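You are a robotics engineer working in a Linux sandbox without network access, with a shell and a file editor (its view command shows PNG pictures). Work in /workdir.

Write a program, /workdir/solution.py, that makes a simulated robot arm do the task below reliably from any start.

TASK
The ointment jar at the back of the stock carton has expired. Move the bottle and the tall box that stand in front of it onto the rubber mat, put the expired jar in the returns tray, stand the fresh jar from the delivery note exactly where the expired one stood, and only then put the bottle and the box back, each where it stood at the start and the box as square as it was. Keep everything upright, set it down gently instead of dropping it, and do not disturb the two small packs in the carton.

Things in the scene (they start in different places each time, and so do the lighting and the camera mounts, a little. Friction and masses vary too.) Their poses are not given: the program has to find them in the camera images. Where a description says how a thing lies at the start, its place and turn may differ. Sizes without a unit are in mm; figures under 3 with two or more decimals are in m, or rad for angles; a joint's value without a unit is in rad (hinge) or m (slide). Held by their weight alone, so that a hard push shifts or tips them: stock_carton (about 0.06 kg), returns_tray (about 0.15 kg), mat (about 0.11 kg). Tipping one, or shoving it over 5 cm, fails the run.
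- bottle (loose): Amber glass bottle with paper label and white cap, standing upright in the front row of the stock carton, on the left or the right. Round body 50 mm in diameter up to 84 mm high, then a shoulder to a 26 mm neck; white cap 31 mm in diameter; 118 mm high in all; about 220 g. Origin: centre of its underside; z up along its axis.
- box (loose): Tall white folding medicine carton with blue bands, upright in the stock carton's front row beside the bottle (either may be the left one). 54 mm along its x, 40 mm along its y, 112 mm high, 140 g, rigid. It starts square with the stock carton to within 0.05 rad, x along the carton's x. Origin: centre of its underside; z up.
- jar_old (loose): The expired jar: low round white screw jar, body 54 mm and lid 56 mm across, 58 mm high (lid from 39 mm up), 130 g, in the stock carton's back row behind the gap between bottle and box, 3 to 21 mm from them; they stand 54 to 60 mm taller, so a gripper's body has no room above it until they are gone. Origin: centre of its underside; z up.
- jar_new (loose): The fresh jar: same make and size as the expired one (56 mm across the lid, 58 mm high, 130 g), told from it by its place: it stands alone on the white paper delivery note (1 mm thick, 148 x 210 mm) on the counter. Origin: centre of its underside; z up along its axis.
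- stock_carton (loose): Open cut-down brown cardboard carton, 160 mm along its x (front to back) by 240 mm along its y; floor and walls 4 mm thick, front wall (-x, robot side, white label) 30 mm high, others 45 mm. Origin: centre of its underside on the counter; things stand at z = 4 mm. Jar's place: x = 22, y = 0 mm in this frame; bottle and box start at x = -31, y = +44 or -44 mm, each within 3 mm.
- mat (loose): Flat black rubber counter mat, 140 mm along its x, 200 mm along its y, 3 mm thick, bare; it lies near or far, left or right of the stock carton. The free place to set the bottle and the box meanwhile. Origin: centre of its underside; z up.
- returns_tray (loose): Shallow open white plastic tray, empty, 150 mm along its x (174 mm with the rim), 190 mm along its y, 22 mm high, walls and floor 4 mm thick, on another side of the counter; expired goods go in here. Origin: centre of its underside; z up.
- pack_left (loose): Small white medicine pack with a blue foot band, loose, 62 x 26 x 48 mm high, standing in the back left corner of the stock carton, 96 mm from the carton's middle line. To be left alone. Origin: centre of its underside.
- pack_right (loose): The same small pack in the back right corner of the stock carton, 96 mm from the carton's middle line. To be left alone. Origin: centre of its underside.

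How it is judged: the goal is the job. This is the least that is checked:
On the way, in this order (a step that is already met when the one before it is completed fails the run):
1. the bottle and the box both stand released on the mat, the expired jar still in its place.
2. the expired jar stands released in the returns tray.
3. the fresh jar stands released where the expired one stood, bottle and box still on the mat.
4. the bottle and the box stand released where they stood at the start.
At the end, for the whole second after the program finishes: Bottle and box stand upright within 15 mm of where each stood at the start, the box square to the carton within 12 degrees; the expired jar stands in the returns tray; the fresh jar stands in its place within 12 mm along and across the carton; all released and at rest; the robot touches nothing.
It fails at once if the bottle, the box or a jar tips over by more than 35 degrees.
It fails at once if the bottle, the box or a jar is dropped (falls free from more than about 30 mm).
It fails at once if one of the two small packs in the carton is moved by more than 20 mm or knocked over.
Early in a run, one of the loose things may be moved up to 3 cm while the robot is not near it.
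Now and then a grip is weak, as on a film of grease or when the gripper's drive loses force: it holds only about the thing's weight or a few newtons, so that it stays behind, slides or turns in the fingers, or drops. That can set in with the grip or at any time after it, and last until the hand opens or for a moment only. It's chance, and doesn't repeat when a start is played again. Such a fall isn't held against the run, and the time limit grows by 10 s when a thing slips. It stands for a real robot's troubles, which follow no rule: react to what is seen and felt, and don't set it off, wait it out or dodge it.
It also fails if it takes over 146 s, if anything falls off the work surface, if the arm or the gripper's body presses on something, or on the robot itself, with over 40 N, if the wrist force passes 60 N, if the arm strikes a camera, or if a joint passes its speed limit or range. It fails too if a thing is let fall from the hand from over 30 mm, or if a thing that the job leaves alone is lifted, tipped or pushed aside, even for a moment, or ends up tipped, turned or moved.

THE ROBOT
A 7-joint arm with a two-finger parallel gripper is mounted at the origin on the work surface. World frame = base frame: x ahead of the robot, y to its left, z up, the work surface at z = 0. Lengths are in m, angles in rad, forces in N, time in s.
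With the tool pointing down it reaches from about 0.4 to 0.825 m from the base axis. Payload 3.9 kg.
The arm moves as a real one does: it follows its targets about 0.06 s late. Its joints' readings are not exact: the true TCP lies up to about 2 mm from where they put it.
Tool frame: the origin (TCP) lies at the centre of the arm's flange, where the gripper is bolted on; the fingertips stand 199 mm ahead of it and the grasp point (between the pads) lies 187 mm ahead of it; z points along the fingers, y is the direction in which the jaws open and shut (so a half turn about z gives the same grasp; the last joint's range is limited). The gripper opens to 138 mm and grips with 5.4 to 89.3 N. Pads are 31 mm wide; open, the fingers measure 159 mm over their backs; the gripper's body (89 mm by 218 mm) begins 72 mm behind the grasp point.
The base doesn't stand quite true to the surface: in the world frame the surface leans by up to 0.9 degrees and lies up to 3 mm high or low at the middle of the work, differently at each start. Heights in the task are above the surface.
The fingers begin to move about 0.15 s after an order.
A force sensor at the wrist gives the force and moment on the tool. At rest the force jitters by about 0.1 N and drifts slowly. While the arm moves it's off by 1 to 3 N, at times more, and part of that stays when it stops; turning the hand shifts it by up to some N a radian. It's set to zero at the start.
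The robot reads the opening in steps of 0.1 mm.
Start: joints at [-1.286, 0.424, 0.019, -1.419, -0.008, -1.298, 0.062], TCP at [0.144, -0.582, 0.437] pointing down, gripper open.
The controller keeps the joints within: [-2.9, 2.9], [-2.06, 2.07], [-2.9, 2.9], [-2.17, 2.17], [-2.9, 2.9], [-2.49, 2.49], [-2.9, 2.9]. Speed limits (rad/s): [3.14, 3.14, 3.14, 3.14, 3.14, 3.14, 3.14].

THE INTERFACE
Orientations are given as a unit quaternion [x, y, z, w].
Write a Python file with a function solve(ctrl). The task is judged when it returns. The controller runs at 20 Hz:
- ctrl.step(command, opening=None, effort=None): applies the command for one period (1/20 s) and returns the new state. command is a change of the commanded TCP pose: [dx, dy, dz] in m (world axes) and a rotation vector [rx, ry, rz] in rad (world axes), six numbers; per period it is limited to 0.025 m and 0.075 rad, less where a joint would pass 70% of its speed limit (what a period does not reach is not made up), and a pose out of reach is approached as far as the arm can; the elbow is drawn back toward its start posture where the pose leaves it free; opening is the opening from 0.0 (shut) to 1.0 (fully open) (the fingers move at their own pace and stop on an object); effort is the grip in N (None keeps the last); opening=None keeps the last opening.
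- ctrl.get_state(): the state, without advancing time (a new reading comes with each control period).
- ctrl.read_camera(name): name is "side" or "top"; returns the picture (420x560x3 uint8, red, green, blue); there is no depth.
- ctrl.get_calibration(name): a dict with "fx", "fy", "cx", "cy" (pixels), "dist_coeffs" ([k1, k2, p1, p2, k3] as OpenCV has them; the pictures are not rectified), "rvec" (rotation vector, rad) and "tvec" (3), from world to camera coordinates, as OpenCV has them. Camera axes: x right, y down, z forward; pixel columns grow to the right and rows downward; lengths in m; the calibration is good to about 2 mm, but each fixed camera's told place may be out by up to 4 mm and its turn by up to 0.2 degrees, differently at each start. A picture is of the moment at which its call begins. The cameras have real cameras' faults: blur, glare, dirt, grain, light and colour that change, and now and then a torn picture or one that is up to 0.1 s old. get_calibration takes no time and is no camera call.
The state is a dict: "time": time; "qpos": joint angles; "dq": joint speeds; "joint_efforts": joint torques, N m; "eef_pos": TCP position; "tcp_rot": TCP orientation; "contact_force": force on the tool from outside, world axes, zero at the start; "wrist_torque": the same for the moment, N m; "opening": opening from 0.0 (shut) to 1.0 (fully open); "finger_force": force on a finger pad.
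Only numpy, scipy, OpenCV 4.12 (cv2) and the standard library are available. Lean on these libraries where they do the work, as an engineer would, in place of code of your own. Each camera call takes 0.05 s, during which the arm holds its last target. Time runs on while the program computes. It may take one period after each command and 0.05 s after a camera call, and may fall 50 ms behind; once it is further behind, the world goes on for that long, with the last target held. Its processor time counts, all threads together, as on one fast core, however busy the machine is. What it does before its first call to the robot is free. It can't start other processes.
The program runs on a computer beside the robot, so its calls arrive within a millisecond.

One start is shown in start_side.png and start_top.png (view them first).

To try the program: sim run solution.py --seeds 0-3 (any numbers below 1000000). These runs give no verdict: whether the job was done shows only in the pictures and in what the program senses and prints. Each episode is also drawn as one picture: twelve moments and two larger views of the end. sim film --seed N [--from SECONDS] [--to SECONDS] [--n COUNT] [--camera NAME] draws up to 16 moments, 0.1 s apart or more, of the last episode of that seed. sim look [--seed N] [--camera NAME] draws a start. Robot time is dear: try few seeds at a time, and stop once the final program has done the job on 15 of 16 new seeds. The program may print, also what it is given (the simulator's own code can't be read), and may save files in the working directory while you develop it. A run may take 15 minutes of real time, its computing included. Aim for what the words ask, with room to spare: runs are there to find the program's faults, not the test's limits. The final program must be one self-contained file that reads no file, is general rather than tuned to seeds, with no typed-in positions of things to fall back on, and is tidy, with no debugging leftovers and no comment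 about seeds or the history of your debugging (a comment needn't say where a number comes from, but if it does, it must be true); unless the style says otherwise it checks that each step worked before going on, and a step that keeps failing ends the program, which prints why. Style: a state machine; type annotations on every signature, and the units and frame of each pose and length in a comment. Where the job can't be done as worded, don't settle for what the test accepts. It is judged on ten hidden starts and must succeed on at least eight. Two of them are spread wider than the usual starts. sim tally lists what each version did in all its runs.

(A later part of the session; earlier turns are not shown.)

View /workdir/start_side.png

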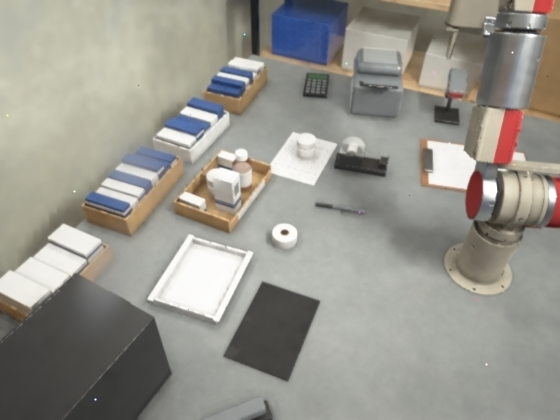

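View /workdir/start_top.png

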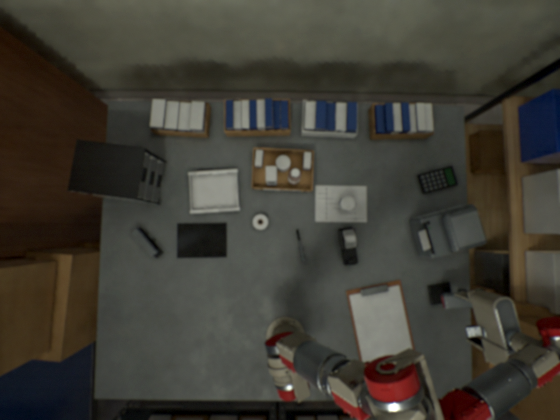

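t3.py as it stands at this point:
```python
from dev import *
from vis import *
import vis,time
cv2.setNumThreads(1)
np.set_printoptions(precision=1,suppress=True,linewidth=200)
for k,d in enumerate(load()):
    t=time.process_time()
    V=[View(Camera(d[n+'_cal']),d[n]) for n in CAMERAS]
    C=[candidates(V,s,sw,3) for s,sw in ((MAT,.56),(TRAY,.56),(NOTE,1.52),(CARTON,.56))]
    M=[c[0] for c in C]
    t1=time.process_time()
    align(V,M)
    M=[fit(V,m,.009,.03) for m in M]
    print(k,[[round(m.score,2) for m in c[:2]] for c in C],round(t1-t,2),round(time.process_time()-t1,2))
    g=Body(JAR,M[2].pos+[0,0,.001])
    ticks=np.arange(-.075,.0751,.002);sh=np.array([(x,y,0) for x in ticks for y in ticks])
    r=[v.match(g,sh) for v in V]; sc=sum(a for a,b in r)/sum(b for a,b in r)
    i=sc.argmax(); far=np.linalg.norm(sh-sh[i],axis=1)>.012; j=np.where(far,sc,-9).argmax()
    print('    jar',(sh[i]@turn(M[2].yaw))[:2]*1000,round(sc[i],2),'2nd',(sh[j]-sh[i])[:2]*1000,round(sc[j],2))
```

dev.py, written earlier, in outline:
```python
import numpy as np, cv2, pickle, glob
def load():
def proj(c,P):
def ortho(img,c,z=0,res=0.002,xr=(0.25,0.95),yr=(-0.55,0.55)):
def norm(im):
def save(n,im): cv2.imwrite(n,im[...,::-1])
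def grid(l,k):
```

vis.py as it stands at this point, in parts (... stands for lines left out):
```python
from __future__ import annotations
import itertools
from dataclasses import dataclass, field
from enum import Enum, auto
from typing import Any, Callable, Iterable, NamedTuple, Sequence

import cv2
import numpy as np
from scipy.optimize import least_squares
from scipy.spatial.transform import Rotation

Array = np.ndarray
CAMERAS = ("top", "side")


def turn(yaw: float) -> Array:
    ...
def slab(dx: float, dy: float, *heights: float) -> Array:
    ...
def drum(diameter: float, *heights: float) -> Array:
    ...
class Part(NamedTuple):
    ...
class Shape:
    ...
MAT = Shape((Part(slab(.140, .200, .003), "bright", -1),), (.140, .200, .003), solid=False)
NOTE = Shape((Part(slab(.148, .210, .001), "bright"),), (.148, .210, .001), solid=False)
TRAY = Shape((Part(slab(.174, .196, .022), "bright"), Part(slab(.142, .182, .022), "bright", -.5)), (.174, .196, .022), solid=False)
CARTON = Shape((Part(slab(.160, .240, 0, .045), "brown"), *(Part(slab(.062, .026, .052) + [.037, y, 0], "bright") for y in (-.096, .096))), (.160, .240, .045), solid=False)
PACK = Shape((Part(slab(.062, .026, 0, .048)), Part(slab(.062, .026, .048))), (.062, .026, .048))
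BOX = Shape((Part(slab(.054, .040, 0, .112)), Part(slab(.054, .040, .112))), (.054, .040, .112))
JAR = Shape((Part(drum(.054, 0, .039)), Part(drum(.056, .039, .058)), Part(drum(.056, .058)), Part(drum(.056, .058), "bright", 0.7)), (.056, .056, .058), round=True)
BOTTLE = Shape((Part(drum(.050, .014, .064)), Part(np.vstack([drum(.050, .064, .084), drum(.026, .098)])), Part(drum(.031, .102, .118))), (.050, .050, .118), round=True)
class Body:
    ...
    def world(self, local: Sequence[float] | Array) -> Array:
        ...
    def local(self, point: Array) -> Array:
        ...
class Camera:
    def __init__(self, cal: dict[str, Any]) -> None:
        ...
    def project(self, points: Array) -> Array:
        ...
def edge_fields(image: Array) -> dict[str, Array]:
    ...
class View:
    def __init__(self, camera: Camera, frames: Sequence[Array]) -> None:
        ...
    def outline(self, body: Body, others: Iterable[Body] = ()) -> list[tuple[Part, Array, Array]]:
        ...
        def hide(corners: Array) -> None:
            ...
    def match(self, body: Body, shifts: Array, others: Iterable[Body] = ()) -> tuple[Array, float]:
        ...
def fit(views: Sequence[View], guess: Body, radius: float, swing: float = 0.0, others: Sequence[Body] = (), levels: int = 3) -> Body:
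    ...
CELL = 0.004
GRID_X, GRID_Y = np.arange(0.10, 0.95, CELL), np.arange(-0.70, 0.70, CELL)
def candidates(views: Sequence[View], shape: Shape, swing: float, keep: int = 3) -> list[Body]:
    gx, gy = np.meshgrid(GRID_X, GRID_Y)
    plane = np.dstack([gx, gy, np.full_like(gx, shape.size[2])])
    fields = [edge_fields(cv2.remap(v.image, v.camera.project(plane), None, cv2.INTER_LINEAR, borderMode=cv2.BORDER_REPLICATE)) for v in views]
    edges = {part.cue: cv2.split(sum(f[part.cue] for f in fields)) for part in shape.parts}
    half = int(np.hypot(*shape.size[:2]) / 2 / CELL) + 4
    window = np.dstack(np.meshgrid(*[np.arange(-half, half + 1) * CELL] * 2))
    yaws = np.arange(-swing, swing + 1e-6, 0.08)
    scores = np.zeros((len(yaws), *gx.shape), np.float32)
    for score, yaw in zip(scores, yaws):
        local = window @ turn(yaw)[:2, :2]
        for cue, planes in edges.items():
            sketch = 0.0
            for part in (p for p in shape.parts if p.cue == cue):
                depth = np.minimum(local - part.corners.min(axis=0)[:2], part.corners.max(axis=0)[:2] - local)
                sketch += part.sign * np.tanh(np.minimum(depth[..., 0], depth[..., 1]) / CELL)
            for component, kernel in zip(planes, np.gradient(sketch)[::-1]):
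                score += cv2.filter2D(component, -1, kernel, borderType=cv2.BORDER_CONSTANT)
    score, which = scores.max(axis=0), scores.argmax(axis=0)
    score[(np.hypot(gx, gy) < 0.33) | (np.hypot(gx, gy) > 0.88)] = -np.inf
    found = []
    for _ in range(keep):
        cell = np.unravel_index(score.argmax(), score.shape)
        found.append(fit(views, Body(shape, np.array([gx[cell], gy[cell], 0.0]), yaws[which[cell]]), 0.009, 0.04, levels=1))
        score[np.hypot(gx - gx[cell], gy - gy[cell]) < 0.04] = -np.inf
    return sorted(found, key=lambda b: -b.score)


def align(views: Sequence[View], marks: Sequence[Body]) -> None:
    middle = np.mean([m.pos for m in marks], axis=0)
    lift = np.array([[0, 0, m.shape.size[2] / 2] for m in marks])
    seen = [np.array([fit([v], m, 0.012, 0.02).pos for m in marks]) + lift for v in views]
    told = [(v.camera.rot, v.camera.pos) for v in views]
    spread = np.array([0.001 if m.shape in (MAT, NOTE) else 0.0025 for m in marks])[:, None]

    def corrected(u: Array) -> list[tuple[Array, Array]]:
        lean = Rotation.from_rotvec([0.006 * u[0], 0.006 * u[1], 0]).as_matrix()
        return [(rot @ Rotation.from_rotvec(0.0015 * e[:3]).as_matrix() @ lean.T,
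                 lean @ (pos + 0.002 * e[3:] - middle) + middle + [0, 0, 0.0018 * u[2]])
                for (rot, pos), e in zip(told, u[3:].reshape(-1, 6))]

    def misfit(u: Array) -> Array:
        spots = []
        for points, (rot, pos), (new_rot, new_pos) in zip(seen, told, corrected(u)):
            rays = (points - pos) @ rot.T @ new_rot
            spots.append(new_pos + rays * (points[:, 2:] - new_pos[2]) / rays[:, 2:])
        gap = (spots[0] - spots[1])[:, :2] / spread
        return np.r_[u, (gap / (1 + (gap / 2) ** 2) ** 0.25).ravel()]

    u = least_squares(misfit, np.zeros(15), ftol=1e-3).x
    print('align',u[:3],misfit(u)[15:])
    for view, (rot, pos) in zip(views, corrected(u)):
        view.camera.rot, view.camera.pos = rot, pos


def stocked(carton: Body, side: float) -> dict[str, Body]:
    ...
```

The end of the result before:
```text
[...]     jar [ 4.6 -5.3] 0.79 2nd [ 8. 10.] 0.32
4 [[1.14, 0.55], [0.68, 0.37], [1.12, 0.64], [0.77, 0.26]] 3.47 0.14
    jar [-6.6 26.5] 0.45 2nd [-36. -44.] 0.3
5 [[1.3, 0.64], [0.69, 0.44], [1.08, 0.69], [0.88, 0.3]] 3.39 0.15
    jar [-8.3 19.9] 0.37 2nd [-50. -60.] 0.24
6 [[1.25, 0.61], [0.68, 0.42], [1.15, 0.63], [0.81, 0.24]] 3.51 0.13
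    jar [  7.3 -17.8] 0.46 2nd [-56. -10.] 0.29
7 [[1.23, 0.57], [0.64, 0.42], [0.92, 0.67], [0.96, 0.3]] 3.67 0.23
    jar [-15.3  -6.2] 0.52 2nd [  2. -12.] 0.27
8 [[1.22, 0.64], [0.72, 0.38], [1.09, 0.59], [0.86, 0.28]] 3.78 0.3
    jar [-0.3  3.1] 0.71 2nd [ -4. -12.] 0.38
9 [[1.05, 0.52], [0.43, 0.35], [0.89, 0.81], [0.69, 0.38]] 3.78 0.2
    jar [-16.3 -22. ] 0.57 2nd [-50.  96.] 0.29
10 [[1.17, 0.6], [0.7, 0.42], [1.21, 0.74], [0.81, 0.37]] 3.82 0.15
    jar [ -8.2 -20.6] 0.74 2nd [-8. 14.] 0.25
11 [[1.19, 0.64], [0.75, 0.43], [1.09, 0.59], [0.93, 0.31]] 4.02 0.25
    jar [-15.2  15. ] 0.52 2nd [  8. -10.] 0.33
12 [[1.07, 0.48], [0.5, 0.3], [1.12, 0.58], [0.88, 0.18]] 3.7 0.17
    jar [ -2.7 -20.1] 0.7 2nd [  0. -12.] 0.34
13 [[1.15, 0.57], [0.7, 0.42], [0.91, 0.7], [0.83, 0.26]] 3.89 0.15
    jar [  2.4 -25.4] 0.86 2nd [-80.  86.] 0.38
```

```bash
cd /workdir; python3 - <<'E'
s=open('vis.py').read()
s=s.replace('''edges = {part.cue: cv2.split(sum(f[part.cue] for f in fields)) for part in shape.parts}''','''size = [fft.next_fast_len(n + 40, real=True) for n in gx.shape]
    spectra = {part.cue: fft.rfft2(cv2.split(sum(f[part.cue] for f in fields)), size) for part in shape.parts}''')
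s=s.replace('''        for cue, planes in edges.items():
            sketch = 0.0''','''        product = 0.0
        for cue, spectrum in spectra.items():
            sketch = 0.0''')
s=s.replace('''            for component, kernel in zip(planes, np.gradient(sketch)[::-1]):
                score += cv2.filter2D(component, -1, kernel, borderType=cv2.BORDER_CONSTANT)
''','''            kernel = np.array(np.gradient(sketch), np.float32)[::-1, ::-1, ::-1]
            product += (spectrum * fft.rfft2(kernel, size)).sum(axis=0)
        score[:] = fft.irfft2(product, size)[half:half + len(GRID_Y), half:half + len(GRID_X)]
''')
s=s.replace("from scipy.optimize","from scipy import fft\nfrom scipy.optimize").replace("    print('align',u[:3],misfit(u)[15:])\n","")
open('vis.py','w').write(s)
E
python3 t3.py | head -12
cat > exp1.py <<'E'
import sys; sys.path.insert(0,'/workdir')
from vis import *
import pickle,time
def solve(ctrl):
    log=[];pics=[];tag=['']
    cams={n:Camera(ctrl.get_calibration(n)) for n in CAMERAS}
    def look(k=3):
        fr={n:[] for n in CAMERAS}
        for i in range(k):
            for n in CAMERAS: fr[n].append(ctrl.read_camera(n))
        pics.append((ctrl.get_state()['time'],tag[0],fr))
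        return [View(cams[n],fr[n]) for n in CAMERAS]
    V=look(5)
    M=[candidates(V,s,sw,1)[0] for s,sw in ((MAT,.56),(TRAY,.56),(NOTE,1.52),(CARTON,.56))]
    align(V,M); M=[fit(V,m,.009,.03) for m in M]
    res=[]
    for side in(1,-1):
        S=stocked(M[3],side)
        S={n:fit(V,b,.009,.05,[o for o in S.values() if o is not b]) for n,b in S.items()}
        res.append((S['box'].score+S['bottle'].score,S))
    S=max(res,key=lambda r:r[0])[1]
    st=ctrl.get_state(); print('t',st['time'])
    R=Rotation.from_quat(st['tcp_rot']); cmd=np.r_[st['eef_pos']-[0,0,.187],np.arctan2(*R.as_matrix()[1::-1,0])]
    def step(d=np.zeros(4),o=None,e=None,rv=None):
        nonlocal cmd
        s=ctrl.step(np.r_[d[:3],[0,0,d[3]] if rv is None else rv],o,e); cmd=cmd+d
        log.append((tag[0],cmd.copy(),s)); return s
    step(rv=(Rotation.from_euler('xz',[np.pi,cmd[3]])*R.inv()).as_rotvec())
    def move(p,yaw=None,v=.35,o=None):
        a=cmd.copy(); b=np.r_[p,cmd[3] if yaw is None else yaw]
        L=max(np.linalg.norm((b-a)[:3])/v,abs(b[3]-a[3])/1.2); n=max(int(np.ceil(L/.05)),3)
        w=np.convolve(np.ones(n),np.hanning(9)[1:-1]); w/=w.sum()
        for x in w: step((b-a)*x,o)
    def wait(n,o=None,e=None):
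        for _ in range(n): s=step(o=o,e=e)
        return s
    def touch(z):
        s=wait(4); f0=s['contact_force'][2]
        while cmd[2]>z-.012:
            s=step(np.array([0,0,-.001,0]))
            if s['contact_force'][2]-f0>5: break
        wait(6)
    cy=M[3].yaw
    for n,h,w,dy in(('bottle',.064,.05,.042),('box',.07,.04,-.042)):
        b=S[n]; p=b.pos+[0,0,h]
        tag[0]='go'; move([p[0],p[1],.25],cy,o=(w+.028)/.138); move([p[0],p[1],.16]); wait(5); tag[0]='hover'; look()
        tag[0]='down'; move(p,v=.15); wait(5); tag[0]='close'; wait(25,0,30)
        tag[0]='lift'; move(p+[0,0,.13],v=.2); wait(6); look()
        g=M[0].world([0,dy,.003+h]); tag[0]='carry'; move([g[0],g[1],cmd[2]],M[0].yaw+np.pi/2*np.sign(g[1]),.3); wait(6)
        tag[0]='lower'; move(g+[0,0,.012],v=.15); tag[0]='touch'; touch(g[2]); look(); tag[0]='open'; wait(15,(w+.028)/.138)
        tag[0]='rise'; move([g[0],g[1],.25]); 
    tag[0]='go'; move([.55,0,.25],0); move([.26,-.45,.25],-1.05); wait(5); tag[0]='park'; look()
    pickle.dump((log,pics,{n:ctrl.get_calibration(n) for n in CAMERAS}),open('/workdir/data/exp1.pkl','wb'))
E
time sim run exp1.py --seeds 0
```

```text
0 [[1.13, 0.59], [0.72, 0.44], [1.1, 0.66], [0.86, 0.32]] 2.01 0.22
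    jar [-0.6 -9.5] 0.73 2nd [  0. -12.] 0.32
1 [[1.22, 0.62], [0.68, 0.42], [1.23, 0.69], [0.9, 0.36]] 0.66 0.17
    jar [ 5.  26.6] 0.63 2nd [ -2. -12.] 0.44
2 [[1.23, 0.6], [0.65, 0.39], [1.23, 0.74], [0.92, 0.28]] 0.65 0.18
    jar [-10.5  14. ] 0.48 2nd [-34. -44.] 0.23
3 [[1.14, 0.59], [0.62, 0.44], [1.16, 0.8], [0.86, 0.34]] 0.95 0.21
    jar [ 4.6 -5.3] 0.79 2nd [ 8. 10.] 0.32
4 [[1.14, 0.55], [0.68, 0.37], [1.12, 0.64], [0.77, 0.26]] 0.92 0.19
    jar [-6.6 26.5] 0.45 2nd [-36. -44.] 0.3
5 [[1.3, 0.64], [0.69, 0.44], [1.08, 0.69], [0.88, 0.3]] 0.99 0.18
    jar [-8.3 19.9] 0.37 2nd [-50. -60.] 0.24
seed 0: ran (34.45 s, 1.05 s of it while the program computed)
  peaks (forces smoothed over 0.04 s; joint_speed as a share of its limit): {'wrist_N': 22.37, 'joint_speed': 0.28}
  printed:
    t 1.4
seed 0 drawn, picture: /workdir/pics/film_15_0.png
1 run

real	1m15.994s
user	0m0.035s
sys	0m0.019s
```

View /workdir/pics/film_15_0.png

```bash
cd /workdir; python3 -c "import matplotlib" ; cat > t4.py <<'E'
from dev import *
from scipy.spatial.transform import Rotation
np.set_printoptions(precision=1,suppress=True,linewidth=200,floatmode='fixed')
log,pics,cal=pickle.load(open('data/exp1.pkl','rb'))
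for i,(tag,c,s) in enumerate(log[:345]):
    R=Rotation.from_quat(s['tcp_rot']); gp=s['eef_pos']+R.apply([0,0,.187])
    if tag in('touch','close') or i%3==0: print(f"{s['time']:.2f} {tag:6}",c[:3]*1000,(gp-c[:3])*1000,'F',s['contact_force'],'T',s['wrist_torque']*100,f"o {s['opening']*138:.1f} ff {s['finger_force']:.1f}")
save('z.png',grid([np.median(p[2][n],0).astype(np.uint8) for p in (pics[1],pics[2],pics[3],pics[-1]) for n in('top','side')],4))
E
python3 t4.py
```

View /workdir/z.png

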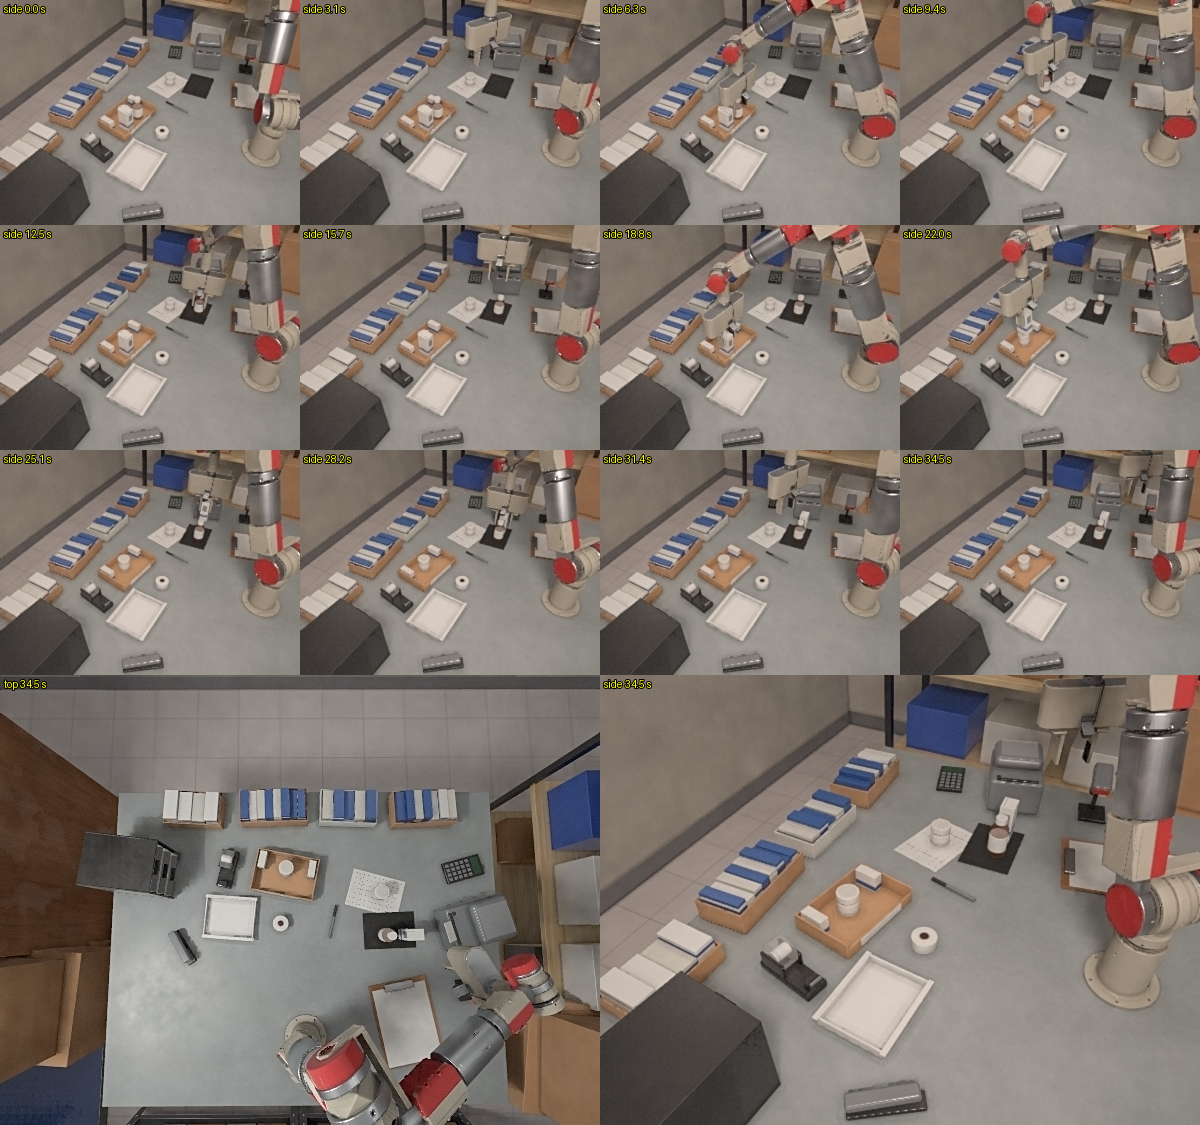

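```text
1.45        [ 150.4 -581.0  249.8] [1.2 0.6 0.0] F [ 0.7  0.1 -0.1] T [ 3.6 -7.7  0.7] o 138.0 ff 0.0
1.60 go     [ 156.0 -572.7  249.8] [-5.9 -9.5  2.3] F [0.2 0.3 1.1] T [ 0.2 -1.8 -1.3] o 138.0 ff 0.0
1.75 go     [ 179.9 -537.7  249.8] [-32.1 -23.1   4.0] F [-5.5 -1.2  0.4] T [-14.3  52.8 -12.4] o 108.5 ff 0.0
1.90 go     [ 209.4 -494.5  249.8] [-21.9 -20.9   4.4] F [ 0.1 -0.3  0.1] T [0.1 7.7 0.6] o 80.2 ff 0.0
2.05 go     [ 238.9 -451.2  249.8] [-14.2 -19.7   4.9] F [1.2 0.1 0.1] T [ 0.6 -4.7 -0.1] o 78.1 ff 0.0
2.20 go     [ 268.4 -408.0  249.8] [-17.8 -19.9   5.0] F [-1.9 -0.4 -0.1] T [ 3.2  4.6 -0.1] o 78.0 ff 0.0
2.35 go     [ 297.9 -364.8  249.9] [-16.7 -19.7   5.1] F [-0.5  0.1 -0.6] T [ 1.2  2.1 -0.4] o 78.0 ff 0.0
2.50 go     [ 327.4 -321.5  249.9] [-14.7 -18.2   5.3] F [-0.4  0.6 -0.5] T [ 7.3 -4.3  0.0] o 78.0 ff 0.0
2.65 go     [ 356.9 -278.3  249.9] [-14.8 -18.3   5.3] F [-0.3 -0.0  0.1] T [ 2.5  0.9 -0.3] o 78.0 ff 0.0
2.80 go     [ 386.4 -235.0  249.9] [-14.6 -18.2   5.4] F [ 0.1  0.0 -1.2] T [0.1 1.6 0.2] o 78.0 ff 0.0
2.95 go     [ 415.9 -191.8  249.9] [-14.4 -18.0   5.5] F [ 0.2 -0.1  0.6] T [1.4 0.4 0.5] o 78.0 ff 0.0
3.10 go     [ 445.4 -148.5  249.9] [-18.6 -16.4   4.3] F [-1.6  1.4  0.6] T [ 6.2 17.9  0.2] o 78.0 ff 0.0
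3.25 go     [ 474.9 -105.3  250.0] [-18.4 -16.8   4.6] F [-0.9 -0.5  0.3] T [ 1.5  2.2 -0.1] o 78.0 ff 0.0
3.40 go     [504.4 -62.0 250.0] [-18.4 -17.1   4.7] F [-1.7 -0.9  0.5] T [ 2.5  2.9 -0.0] o 78.0 ff 0.0
3.55 go     [533.9 -18.8 250.0] [-18.4 -17.8   4.9] F [-0.6 -1.0 -1.1] T [3.6 4.5 1.0] o 78.0 ff 0.0
3.70 go     [561.4  21.6 250.0] [-16.9 -18.6   4.8] F [-1.0 -0.7  0.4] T [ 3.5  2.4 -0.4] o 78.0 ff 0.0
3.85 go     [572.9  38.4 250.0] [-7.4 -1.6  4.8] F [0.9 3.4 0.2] T [35.3 -7.5  1.7] o 78.0 ff 0.0
4.00 go     [573.2  38.9 247.0] [-6.3 -1.2  5.7] F [-0.9  0.3  0.4] T [ 5.4 -4.3  1.4] o 78.0 ff 0.0
4.15 go     [573.2  38.9 219.5] [ -2.1 -10.4  18.9] F [-0.8 -0.4  2.7] T [9.9 3.8 0.7] o 78.0 ff 0.0
4.30 go     [573.2  38.9 178.0] [ -2.6 -14.3  18.1] F [-0.8 -1.2 -0.6] T [-3.1  3.1 -0.1] o 78.0 ff 0.0
4.45 go     [573.2  38.9 160.5] [ -4.0 -12.7   6.4] F [-0.8 -0.0 -2.4] T [1.0 1.0 1.9] o 78.0 ff 0.0
4.60 go     [573.2  38.9 160.0] [ -3.7 -10.2   3.1] F [-0.7 -0.3  0.2] T [0.2 1.6 1.8] o 78.0 ff 0.0
4.75 go     [573.2  38.9 160.0] [-5.1 -4.7  1.9] F [-1.2 -0.9  0.3] T [0.8 1.7 1.4] o 78.0 ff 0.0
5.20 down   [573.2  38.9 155.9] [-5.2 -1.1  3.4] F [-1.1 -0.9  0.4] T [1.2 2.3 1.4] o 78.0 ff 0.0
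5.35 down   [573.2  38.9 138.8] [-5.9 -7.0  7.4] F [-1.0 -0.5  1.1] T [-0.7  2.4  1.3] o 78.0 ff 0.0
5.50 down   [573.2  38.9 117.5] [-6.5 -7.9  7.1] F [-1.7 -0.9  0.0] T [1.2 2.3 1.1] o 78.0 ff 0.0
5.65 down   [573.2  38.9  96.3] [-6.5 -6.2  7.0] F [-1.5 -0.4  0.4] T [-0.8  1.0 -0.6] o 78.0 ff 0.0
5.80 down   [573.2  38.9  76.5] [-6.5 -2.5  5.8] F [-0.7 -0.7 -0.2] T [0.6 1.3 0.9] o 78.0 ff 0.0
5.95 down   [573.2  38.9  68.3] [-5.8 -1.0  0.9] F [-0.3 -0.4 -0.5] T [ 1.3 -0.9  0.3] o 78.0 ff 0.0
6.10 down   [573.2  38.9  68.0] [-6.4 -2.7  0.0] F [-1.2 -0.1  0.1] T [0.5 3.5 1.1] o 78.0 ff 0.0
6.25 down   [573.2  38.9  68.0] [-7.5 -2.6 -0.2] F [-1.0 -0.3  0.2] T [ 2.1 -0.9  0.6] o 78.0 ff 0.0
6.30 close  [573.2  38.9  68.0] [-8.1 -2.7 -0.6] F [-1.5 -0.5 -0.2] T [2.8 4.2 0.7] o 78.0 ff 0.0
6.35 close  [573.2  38.9  68.0] [-8.4 -2.8 -0.8] F [-1.0 -0.2  0.1] T [2.2 0.5 0.9] o 78.0 ff 0.0
6.40 close  [573.2  38.9  68.0] [-8.8 -2.9 -1.0] F [-1.1 -0.2 -0.1] T [2.6 1.3 1.0] o 78.0 ff 0.0
6.45 close  [573.2  38.9  68.0] [-9.2 -3.0 -1.3] F [-1.1 -0.2 -0.2] T [0.9 1.6 0.4] o 72.0 ff 0.0
6.50 close  [573.2  38.9  68.0] [-9.3 -3.1 -1.2] F [-1.6 -0.3 -0.2] T [0.6 4.7 1.1] o 61.2 ff 0.0
6.55 close  [573.2  38.9  68.0] [-8.4 -2.7 -0.9] F [-1.2 -1.6  0.4] T [-28.9   4.3   0.1] o 49.6 ff 30.5
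6.60 close  [573.2  38.9  68.0] [-7.9 -2.9 -0.8] F [-1.2 -0.8 -1.8] T [-4.2  4.8  1.2] o 49.6 ff 29.9
6.65 close  [573.2  38.9  68.0] [-7.8 -3.0 -0.8] F [-1.3 -0.5 -2.1] T [0.6 5.4 0.9] o 49.6 ff 29.9
6.70 close  [573.2  38.9  68.0] [-7.4 -2.9 -0.6] F [-0.8 -0.2 -1.9] T [2.5 3.3 1.5] o 49.6 ff 29.9
6.75 close  [573.2  38.9  68.0] [-7.0 -2.9 -0.3] F [-1.0 -0.2 -1.9] T [2.8 1.6 0.9] o 49.6 ff 29.9
6.80 close  [573.2  38.9  68.0] [-6.7 -2.8 -0.2] F [-1.2 -0.2 -2.0] T [2.4 2.8 0.6] o 49.6 ff 29.9
6.85 close  [573.2  38.9  68.0] [-6.5 -2.8 -0.0] F [-1.0 -0.2 -1.9] T [2.3 3.9 2.0] o 49.6 ff 29.9
6.90 close  [573.2  38.9  68.0] [-6.4 -2.8  0.1] F [-1.3 -0.2 -1.8] T [2.0 4.1 1.0] o 49.6 ff 29.9
6.95 close  [573.2  38.9  68.0] [-6.2 -2.8  0.2] F [-1.3 -0.1 -1.9] T [2.0 3.3 0.7] o 49.6 ff 29.9
7.00 close  [573.2  38.9  68.0] [-6.2 -2.8  0.2] F [-1.2 -0.1 -2.0] T [2.7 3.7 1.3] o 49.6 ff 29.9
7.05 close  [573.2  38.9  68.0] [-6.1 -2.8  0.3] F [-1.2 -0.3 -2.0] T [2.4 3.3 1.5] o 49.6 ff 29.9
7.10 close  [573.2  38.9  68.0] [-6.0 -2.8  0.3] F [-1.2 -0.1 -2.0] T [2.0 4.5 1.0] o 49.6 ff 29.9
7.15 close  [573.2  38.9  68.0] [-6.0 -2.8  0.4] F [-1.2 -0.1 -1.9] T [2.9 3.9 0.9] o 49.6 ff 29.9
7.20 close  [573.2  38.9  68.0] [-6.1 -2.8  0.4] F [-1.3 -0.1 -2.1] T [2.5 4.4 0.6] o 49.6 ff 29.9
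7.25 close  [573.2  38.9  68.0] [-6.2 -2.8  0.4] F [-1.3 -0.2 -2.2] T [3.2 3.7 1.1] o 49.6 ff 29.9
7.30 close  [573.2  38.9  68.0] [-6.1 -2.8  0.4] F [-1.2 -0.1 -2.1] T [ 2.9  5.2 -0.3] o 49.6 ff 29.9
7.35 close  [573.2  38.9  68.0] [-6.1 -2.8  0.4] F [-1.1 -0.1 -2.0] T [2.4 2.1 0.3] o 49.6 ff 29.9
7.40 close  [573.2  38.9  68.0] [-6.1 -2.8  0.4] F [-1.2 -0.2 -2.0] T [1.8 3.7 0.6] o 49.6 ff 29.9
7.45 close  [573.2  38.9  68.0] [-6.1 -2.8  0.4] F [-1.1 -0.2 -2.0] T [ 3.3  3.7 -0.4] o 49.6 ff 29.9
7.50 close  [573.2  38.9  68.0] [-6.1 -2.8  0.4] F [-1.2 -0.3 -2.1] T [3.0 3.9 0.3] o 49.6 ff 29.9
7.60 lift   [573.2  38.9  70.0] [-6.3 -2.8 -1.2] F [-1.2 -0.1 -2.4] T [ 1.8  3.2 -0.3] o 49.6 ff 29.9
7.75 lift   [573.2  38.9  88.4] [ -8.8  -3.0 -13.3] F [-2.1 -0.1 -4.8] T [3.2 5.5 0.1] o 49.6 ff 29.9
7.90 lift   [573.2  38.9 118.0] [ -8.6  -3.3 -14.2] F [-1.1  0.4 -1.4] T [0.6 1.4 0.3] o 49.6 ff 29.9
8.05 lift   [573.2  38.9 148.0] [ -6.8  -2.9 -13.7] F [-1.2  0.2 -2.6] T [ 2.7 -0.9  0.6] o 49.6 ff 29.9
8.20 lift   [573.2  38.9 177.6] [ -6.9  -3.0 -13.4] F [-1.9  0.1 -1.6] T [1.8 2.9 0.3] o 49.6 ff 29.9
8.35 lift   [573.2  38.9 196.0] [-6.0 -3.0 -6.7] F [-1.5 -1.1  0.1] T [1.7 0.3 0.5] o 49.6 ff 29.9
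8.50 lift   [573.2  38.9 198.0] [-6.4 -2.9 -1.8] F [-1.0 -0.2 -1.7] T [1.9 2.7 0.3] o 49.6 ff 29.9
8.65 lift   [573.2  38.9 198.0] [-6.9 -2.9 -1.4] F [-1.0 -0.6 -2.2] T [2.4 1.7 0.6] o 49.6 ff 29.9
9.10 carry  [573.0  38.4 198.0] [-6.1 -2.4  0.4] F [-1.1  0.0 -2.1] T [6.2 2.3 1.4] o 49.6 ff 29.9
9.25 carry  [564.4  23.5 198.0] [2.5 7.8 3.1] F [ 2.0  2.1 -1.2] T [ 27.5 -27.9   2.3] o 49.6 ff 29.9
9.40 carry  [543.7 -12.5 198.0] [ 4.7 12.4  3.5] F [-2.1 -0.1 -1.0] T [4.5 2.2 0.9] o 49.6 ff 29.9
9.55 carry  [521.6 -51.0 198.0] [ 4.5 10.8  4.1] F [-0.4 -0.1 -2.7] T [3.5 2.9 0.8] o 49.6 ff 29.9
9.70 carry  [499.5 -89.5 198.0] [ 4.3 10.6  4.3] F [-0.4  0.4 -2.2] T [3.0 2.1 0.1] o 49.6 ff 29.9
9.85 carry  [ 477.4 -128.0  198.0] [ 4.2 10.4  4.4] F [-0.9  0.1 -1.4] T [4.3 2.8 0.8] o 49.6 ff 29.9
10.00 carry  [ 455.3 -166.5  198.0] [ 4.0 10.2  4.4] F [-0.5  1.5 -2.7] T [3.7 0.9 1.0] o 49.6 ff 29.9
10.15 carry  [ 433.1 -205.0  198.0] [ 3.8 10.1  4.5] F [-0.2  1.5 -3.0] T [4.5 1.6 0.3] o 49.6 ff 29.9
10.30 carry  [ 411.0 -243.5  198.0] [ 3.5 10.2  5.7] F [ 0.8 -0.8 -1.5] T [-1.3 -7.9 -0.4] o 49.6 ff 29.9
10.45 carry  [ 390.4 -279.4  198.0] [-1.7  9.9  4.4] F [-0.5  0.5 -3.4] T [-0.5  2.9 -0.0] o 49.6 ff 29.9
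10.60 carry  [ 381.8 -294.4  198.0] [-14.8  -5.9   4.6] F [-0.6 -2.3 -1.9] T [-14.6   7.3  -0.7] o 49.6 ff 29.9
10.75 carry  [ 381.5 -294.8  198.0] [-12.4  -5.3   3.1] F [-2.4 -3.8 -0.8] T [-30.7  28.7   1.6] o 49.6 ff 29.9
10.90 carry  [ 381.5 -294.8  198.0] [-2.3  5.4  1.1] F [ 2.4  1.7 -3.0] T [ 25.9 -25.3   0.4] o 49.6 ff 29.9
11.05 lower  [ 381.5 -294.8  196.5] [-6.7 -2.4  2.3] F [ 0.6  0.1 -2.8] T [ 1.6  0.5 -0.1] o 49.6 ff 29.9
11.20 lower  [ 381.5 -294.8  182.9] [-4.1 -6.0  9.4] F [-0.4  0.2 -1.3] T [-1.6 -1.4 -0.4] o 49.6 ff 29.9
11.35 lower  [ 381.5 -294.8  160.8] [-5.1 -1.8  9.6] F [-0.3 -0.1 -1.9] T [ 4.8 -0.8  0.1] o 49.6 ff 29.9
11.50 lower  [ 381.5 -294.8  138.5] [-4.1 -0.6  9.4] F [ 0.1 -0.6 -3.3] T [-2.0 -1.8 -0.2] o 49.6 ff 29.9
11.65 lower  [ 381.5 -294.8  116.2] [-4.1 -0.6  9.3] F [ 0.6 -0.1 -1.2] T [ 3.2 -2.9 -0.2] o 49.6 ff 29.9
11.80 lower  [ 381.5 -294.8   94.1] [-3.9 -0.7  9.0] F [-0.0 -0.0 -1.9] T [ 2.4 -3.3  0.2] o 49.6 ff 29.9
11.95 lower  [ 381.5 -294.8   80.5] [-4.4 -0.4  4.2] F [ 1.3 -0.2 -3.5] T [ 4.1 -4.9  0.6] o 49.6 ff 29.9
12.10 touch  [ 381.5 -294.8   79.0] [-5.8 -0.9  0.9] F [ 0.1 -0.0 -2.2] T [ 2.7 -0.7 -1.0] o 49.6 ff 29.9
12.15 touch  [ 381.5 -294.8   79.0] [-5.9 -1.2  0.7] F [ 0.5 -0.2 -1.9] T [ 1.9 -2.7 -0.5] o 49.6 ff 29.9
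12.20 touch  [ 381.5 -294.8   79.0] [-6.2 -1.2  0.4] F [ 0.3 -0.2 -1.9] T [ 1.7 -2.5  0.5] o 49.6 ff 29.9
12.25 touch  [ 381.5 -294.8   79.0] [-6.5 -1.2  0.1] F [ 0.2  0.3 -1.8] T [ 2.3 -1.5  0.3] o 49.6 ff 29.9
12.30 touch  [ 381.5 -294.8   78.0] [-6.7 -1.1  0.8] F [-0.0  0.2 -2.1] T [ 3.5 -1.7  1.1] o 49.6 ff 29.9
12.35 touch  [ 381.5 -294.8   77.0] [-6.7 -1.2  1.4] F [ 0.4  0.4 -1.9] T [ 4.4 -1.4 -1.3] o 49.6 ff 29.9
12.40 touch  [ 381.5 -294.8   76.0] [-6.8 -1.5  1.9] F [-0.2  0.3 -1.8] T [ 3.0 -1.2 -0.0] o 49.6 ff 29.9
12.45 touch  [ 381.5 -294.8   75.0] [-6.9 -1.7  2.0] F [-0.1  0.0 -1.6] T [ 1.8 -2.3  1.6] o 49.6 ff 29.9
12.50 touch  [ 381.5 -294.8   74.0] [-7.1 -1.8  2.0] F [ 0.2  0.4 -1.9] T [ 3.3 -2.7 -0.1] o 49.6 ff 29.9
12.55 touch  [ 381.5 -294.8   73.0] [-7.2 -1.8  1.9] F [ 0.2  0.4 -1.7] T [ 3.1 -1.0 -0.7] o 49.6 ff 29.9
12.60 touch  [ 381.5 -294.8   72.0] [-7.3 -1.8  1.9] F [ 0.4  0.4 -1.7] T [ 1.8 -2.6  0.4] o 49.6 ff 29.9
12.65 touch  [ 381.5 -294.8   71.0] [-7.4 -1.8  1.8] F [ 0.3  0.2 -1.8] T [ 2.5 -2.2  0.6] o 49.6 ff 29.9
12.70 touch  [ 381.5 -294.8   70.0] [-7.4 -1.8  1.7] F [ 0.2 -0.2 -2.0] T [ 2.3 -2.1  0.2] o 49.6 ff 29.9
12.75 touch  [ 381.5 -294.8   69.0] [-7.5 -1.8  1.6] F [-0.1 -0.0 -1.7] T [ 3.0 -3.0  0.2] o 49.6 ff 29.9
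12.80 touch  [ 381.5 -294.8   68.0] [-7.5 -1.8  1.6] F [ 0.2  0.3 -1.9] T [ 3.0 -2.6 -0.6] o 49.6 ff 29.9
12.85 touch  [ 381.5 -294.8   67.0] [-7.5 -1.8  1.5] F [ 0.1  0.1 -1.8] T [ 3.5 -2.5 -0.3] o 49.6 ff 29.9
12.90 touch  [ 381.5 -294.8   66.0] [-7.5 -1.8  1.5] F [ 0.2  0.1 -2.0] T [ 2.6 -2.0 -0.9] o 49.6 ff 29.9
12.95 touch  [ 381.5 -294.8   65.0] [-7.5 -1.8  1.5] F [ 0.2 -0.2 -1.7] T [ 2.2 -3.5  0.3] o 49.6 ff 29.9
13.00 touch  [ 381.5 -294.8   64.0] [-7.5 -1.8  1.5] F [ 0.3 -0.3 -1.9] T [ 2.2 -3.3 -0.5] o 49.6 ff 29.9
13.05 touch  [ 381.5 -294.8   63.0] [-7.5 -1.8  1.4] F [ 0.3 -0.2 -1.8] T [ 2.6 -2.5 -0.4] o 49.6 ff 29.9
13.10 touch  [ 381.5 -294.8   62.0] [-7.5 -2.1  1.7] F [ 0.2 -0.8  1.3] T [ 1.1 14.1  1.2] o 49.6 ff 29.9
13.15 touch  [ 381.5 -294.8   61.0] [-7.5 -2.3  2.5] F [-0.5  1.2 10.0] T [33.8 22.1  0.9] o 49.6 ff 29.9
13.20 touch  [ 381.5 -294.8   61.0] [-7.5 -2.4  2.5] F [-1.4  2.0 14.9] T [44.4 44.2 -1.7] o 49.6 ff 29.9
13.25 touch  [ 381.5 -294.8   61.0] [-7.5 -2.4  2.5] F [-1.6  2.3 15.8] T [50.7 44.7 -1.4] o 49.6 ff 29.9
13.30 touch  [ 381.5 -294.8   61.0] [-7.5 -2.4  2.5] F [-1.8  2.4 16.4] T [55.4 47.1 -1.9] o 49.6 ff 29.9
13.35 touch  [ 381.5 -294.8   61.0] [-7.5 -2.4  2.5] F [-1.9  2.7 17.6] T [58.3 50.9 -0.7] o 49.6 ff 29.9
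13.40 touch  [ 381.5 -294.8   61.0] [-7.5 -2.4  2.5] F [-2.1  2.9 18.5] T [62.6 53.5 -1.4] o 49.6 ff 29.9
13.45 touch  [ 381.5 -294.8   61.0] [-7.5 -2.4  2.4] F [-2.3  3.2 19.5] T [65.7 55.5 -1.7] o 49.6 ff 29.9
13.90 open   [ 381.5 -294.8   61.0] [-7.4 -2.4  2.4] F [-2.9  3.8 21.9] T [79.8 65.1 -1.6] o 49.6 ff 30.0
14.05 open   [ 381.5 -294.8   61.0] [-6.4 -2.8  0.4] F [-0.0  0.4  1.3] T [ 3.8 -2.5 -0.4] o 73.9 ff 0.0
14.20 open   [ 381.5 -294.8   61.0] [-7.4 -2.0 -0.4] F [-0.0  0.1 -1.1] T [1.0 0.8 0.2] o 77.8 ff 0.0
14.35 open   [ 381.5 -294.8   61.0] [-7.5 -1.9 -0.3] F [ 0.3 -0.0  0.0] T [ 0.1 -3.9 -0.0] o 78.0 ff 0.0
14.50 open   [ 381.5 -294.8   61.0] [-7.9 -1.6 -0.6] F [0.1 0.2 0.5] T [ 1.7 -1.3  0.2] o 78.0 ff 0.0
14.65 rise   [ 381.5 -294.8   70.8] [-8.7 -1.3 -8.9] F [ 1.4 -1.2 -2.0] T [ -7.3 -14.8  -0.7] o 78.0 ff 0.0
14.80 rise   [ 381.5 -294.8  112.5] [-15.1   3.4 -22.3] F [-0.5  0.9 -1.0] T [ 7.5  0.7 -0.1] o 78.0 ff 0.0
14.95 rise   [ 381.5 -294.8  164.1] [-10.8   0.5 -22.0] F [ 0.0 -0.9 -0.0] T [-4.5 -5.9  0.3] o 78.0 ff 0.0
15.10 rise   [ 381.5 -294.8  215.0] [-10.5   1.0 -21.4] F [-0.0  1.3  1.1] T [ 2.9 -4.9  0.2] o 78.0 ff 0.0
15.25 rise   [ 381.5 -294.8  246.6] [-10.8  -1.0 -10.4] F [0.4 0.2 2.5] T [-1.2 -1.0 -0.2] o 78.0 ff 0.0
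15.40 go     [ 381.8 -294.3  250.0] [-10.3  -0.8  -2.9] F [-0.1 -0.4  0.5] T [-3.8  0.3 -0.6] o 78.0 ff 0.0
15.55 go     [ 390.7 -276.2  250.0] [-17.2 -17.7  -0.7] F [ 0.4 -3.7 -1.3] T [-27.9  -6.9  -1.0] o 72.8 ff 0.0
15.70 go     [ 412.0 -232.6  250.0] [-18.9 -26.3   2.9] F [ 1.8  2.3 -0.8] T [ 30.0 -22.9  -1.5] o 68.1 ff 0.0
15.85 go     [ 434.8 -185.9  250.0] [-10.5 -14.9   2.8] F [ 2.7  5.4 -0.5] T [ 49.5 -22.1   0.2] o 68.0 ff 0.0
16.00 go     [ 457.7 -139.2  250.0] [-12.7 -18.5   2.6] F [-0.4 -0.2  0.8] T [-1.5 -0.9 -0.6] o 68.0 ff 0.0
16.15 go     [480.5 -92.5 250.0] [-17.2 -17.2   2.2] F [ 0.2  0.2 -0.9] T [ 0.8  2.1 -0.2] o 68.0 ff 0.0
16.30 go     [503.4 -45.8 250.0] [-17.9 -15.4   2.5] F [-0.3 -0.7 -0.3] T [ 4.0 -0.7  0.4] o 68.0 ff 0.0
16.45 go     [526.2   0.9 250.0] [-17.7 -16.2   2.7] F [-2.3 -0.9  0.2] T [2.3 1.0 0.5] o 68.0 ff 0.0
16.60 go     [549.1  47.6 250.0] [-17.7 -16.5   2.8] F [-1.5 -0.7 -0.0] T [2.4 1.1 0.5] o 68.0 ff 0.0
16.75 go     [571.6  93.7 250.0] [-17.3 -16.1   2.8] F [-1.3 -0.0  0.4] T [2.1 2.1 0.0] o 68.0 ff 0.0
16.90 go     [585.6 122.3 250.0] [-11.3  -4.6   2.5] F [0.9 2.3 0.1] T [23.7 -5.0  1.6] o 68.0 ff 0.0
17.05 go     [587.1 125.4 249.5] [-7.9  1.4  2.5] F [-0.9  0.4  0.5] T [10.6  2.3  0.9] o 68.0 ff 0.0
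17.20 go     [587.1 125.4 232.0] [-5.3 -2.9 14.4] F [-0.6 -1.0  2.4] T [-1.2  0.3  1.8] o 68.0 ff 0.0
17.35 go     [587.1 125.4 190.5] [-1.9 -4.2 20.2] F [-1.3 -0.8 -0.3] T [-0.6  4.2  1.0] o 68.0 ff 0.0
17.50 go     [587.1 125.4 163.0] [-3.5 -3.6  9.7] F [-1.2  0.1 -2.5] T [ 1.1  3.0 -0.6] o 68.0 ff 0.0
17.65 go     [587.1 125.4 160.0] [-3.7 -2.5  2.9] F [-1.1 -0.2 -0.7] T [0.8 2.6 1.4] o 68.0 ff 0.0
17.80 go     [587.1 125.4 160.0] [-4.6 -2.3  2.3] F [-1.1 -0.3  0.2] T [ 0.3  2.2 -0.4] o 68.0 ff 0.0
18.25 down   [587.1 125.4 158.6] [-5.9 -2.9  1.7] F [-1.5 -0.6  0.3] T [0.3 2.5 0.4] o 68.0 ff 0.0
18.40 down   [587.1 125.4 145.4] [-5.1 -2.6  6.8] F [-0.9 -0.0  1.3] T [2.0 0.6 1.5] o 68.0 ff 0.0
18.55 down   [587.1 125.4 124.2] [-6.0 -2.7  7.3] F [-1.8 -0.2  0.5] T [0.8 4.1 0.2] o 68.0 ff 0.0
18.70 down   [587.1 125.4 102.7] [-6.0 -2.7  7.1] F [-0.7 -0.5 -0.1] T [1.4 0.6 2.0] o 68.0 ff 0.0
18.85 down   [587.1 125.4  82.6] [-6.2 -2.7  5.9] F [-1.3  0.3 -0.7] T [1.7 1.8 0.8] o 68.0 ff 0.0
19.00 down   [587.1 125.4  74.3] [-6.6 -2.9  0.9] F [-1.4 -0.8 -1.1] T [1.6 2.4 0.5] o 68.0 ff 0.0
19.15 down   [587.1 125.4  74.0] [-6.5 -2.9  0.1] F [-1.2 -0.5  0.3] T [1.7 1.6 0.4] o 68.0 ff 0.0
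19.30 down   [587.1 125.4  74.0] [-7.0 -3.1  0.2] F [-1.1 -0.2  0.1] T [1.6 0.9 0.9] o 68.0 ff 0.0
19.35 close  [587.1 125.4  74.0] [-7.3 -3.1 -0.0] F [-1.1 -0.4 -0.2] T [1.8 1.2 1.0] o 68.0 ff 0.0
19.40 close  [587.1 125.4  74.0] [-7.6 -3.2 -0.3] F [-1.3 -0.5 -0.3] T [2.0 3.4 0.9] o 68.0 ff 0.0
19.45 close  [587.1 125.4  74.0] [-7.8 -3.3 -0.5] F [-1.2 -0.2  0.1] T [1.9 0.3 0.2] o 68.0 ff 0.0
19.50 close  [587.1 125.4  74.0] [-8.1 -3.3 -0.7] F [-1.1 -0.3  0.1] T [2.2 1.0 0.7] o 62.1 ff 0.0
19.55 close  [587.1 125.4  74.0] [-8.3 -3.4 -0.9] F [-1.1 -0.3 -0.2] T [1.5 1.7 0.6] o 51.1 ff 0.0
19.60 close  [587.1 125.4  74.0] [-8.2 -3.0 -0.8] F [-0.1 -0.6 -0.7] T [-0.3 -5.1 -1.2] o 40.1 ff 29.8
19.65 close  [587.1 125.4  74.0] [-8.6 -3.1 -1.0] F [-0.9  0.7  0.4] T [24.1  0.3  2.1] o 39.9 ff 29.9
19.70 close  [587.1 125.4  74.0] [-8.4 -3.3 -1.0] F [-1.4  0.0 -0.2] T [13.0  4.0  2.9] o 39.9 ff 29.9
19.75 close  [587.1 125.4  74.0] [-8.2 -3.3 -0.9] F [-1.3 -0.3 -1.2] T [1.9 2.2 1.0] o 39.9 ff 29.9
19.80 close  [587.1 125.4  74.0] [-7.8 -3.3 -0.8] F [-1.2 -0.1 -1.3] T [1.7 1.2 0.5] o 39.9 ff 29.9
19.85 close  [587.1 125.4  74.0] [-7.4 -3.3 -0.6] F [-1.3 -0.4 -1.4] T [1.9 2.1 0.6] o 39.9 ff 29.9
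Traceback (most recent call last):
  File "<string>", line 1, in <module>
    import matplotlib
ModuleNotFoundError: No module named 'matplotlib'
```

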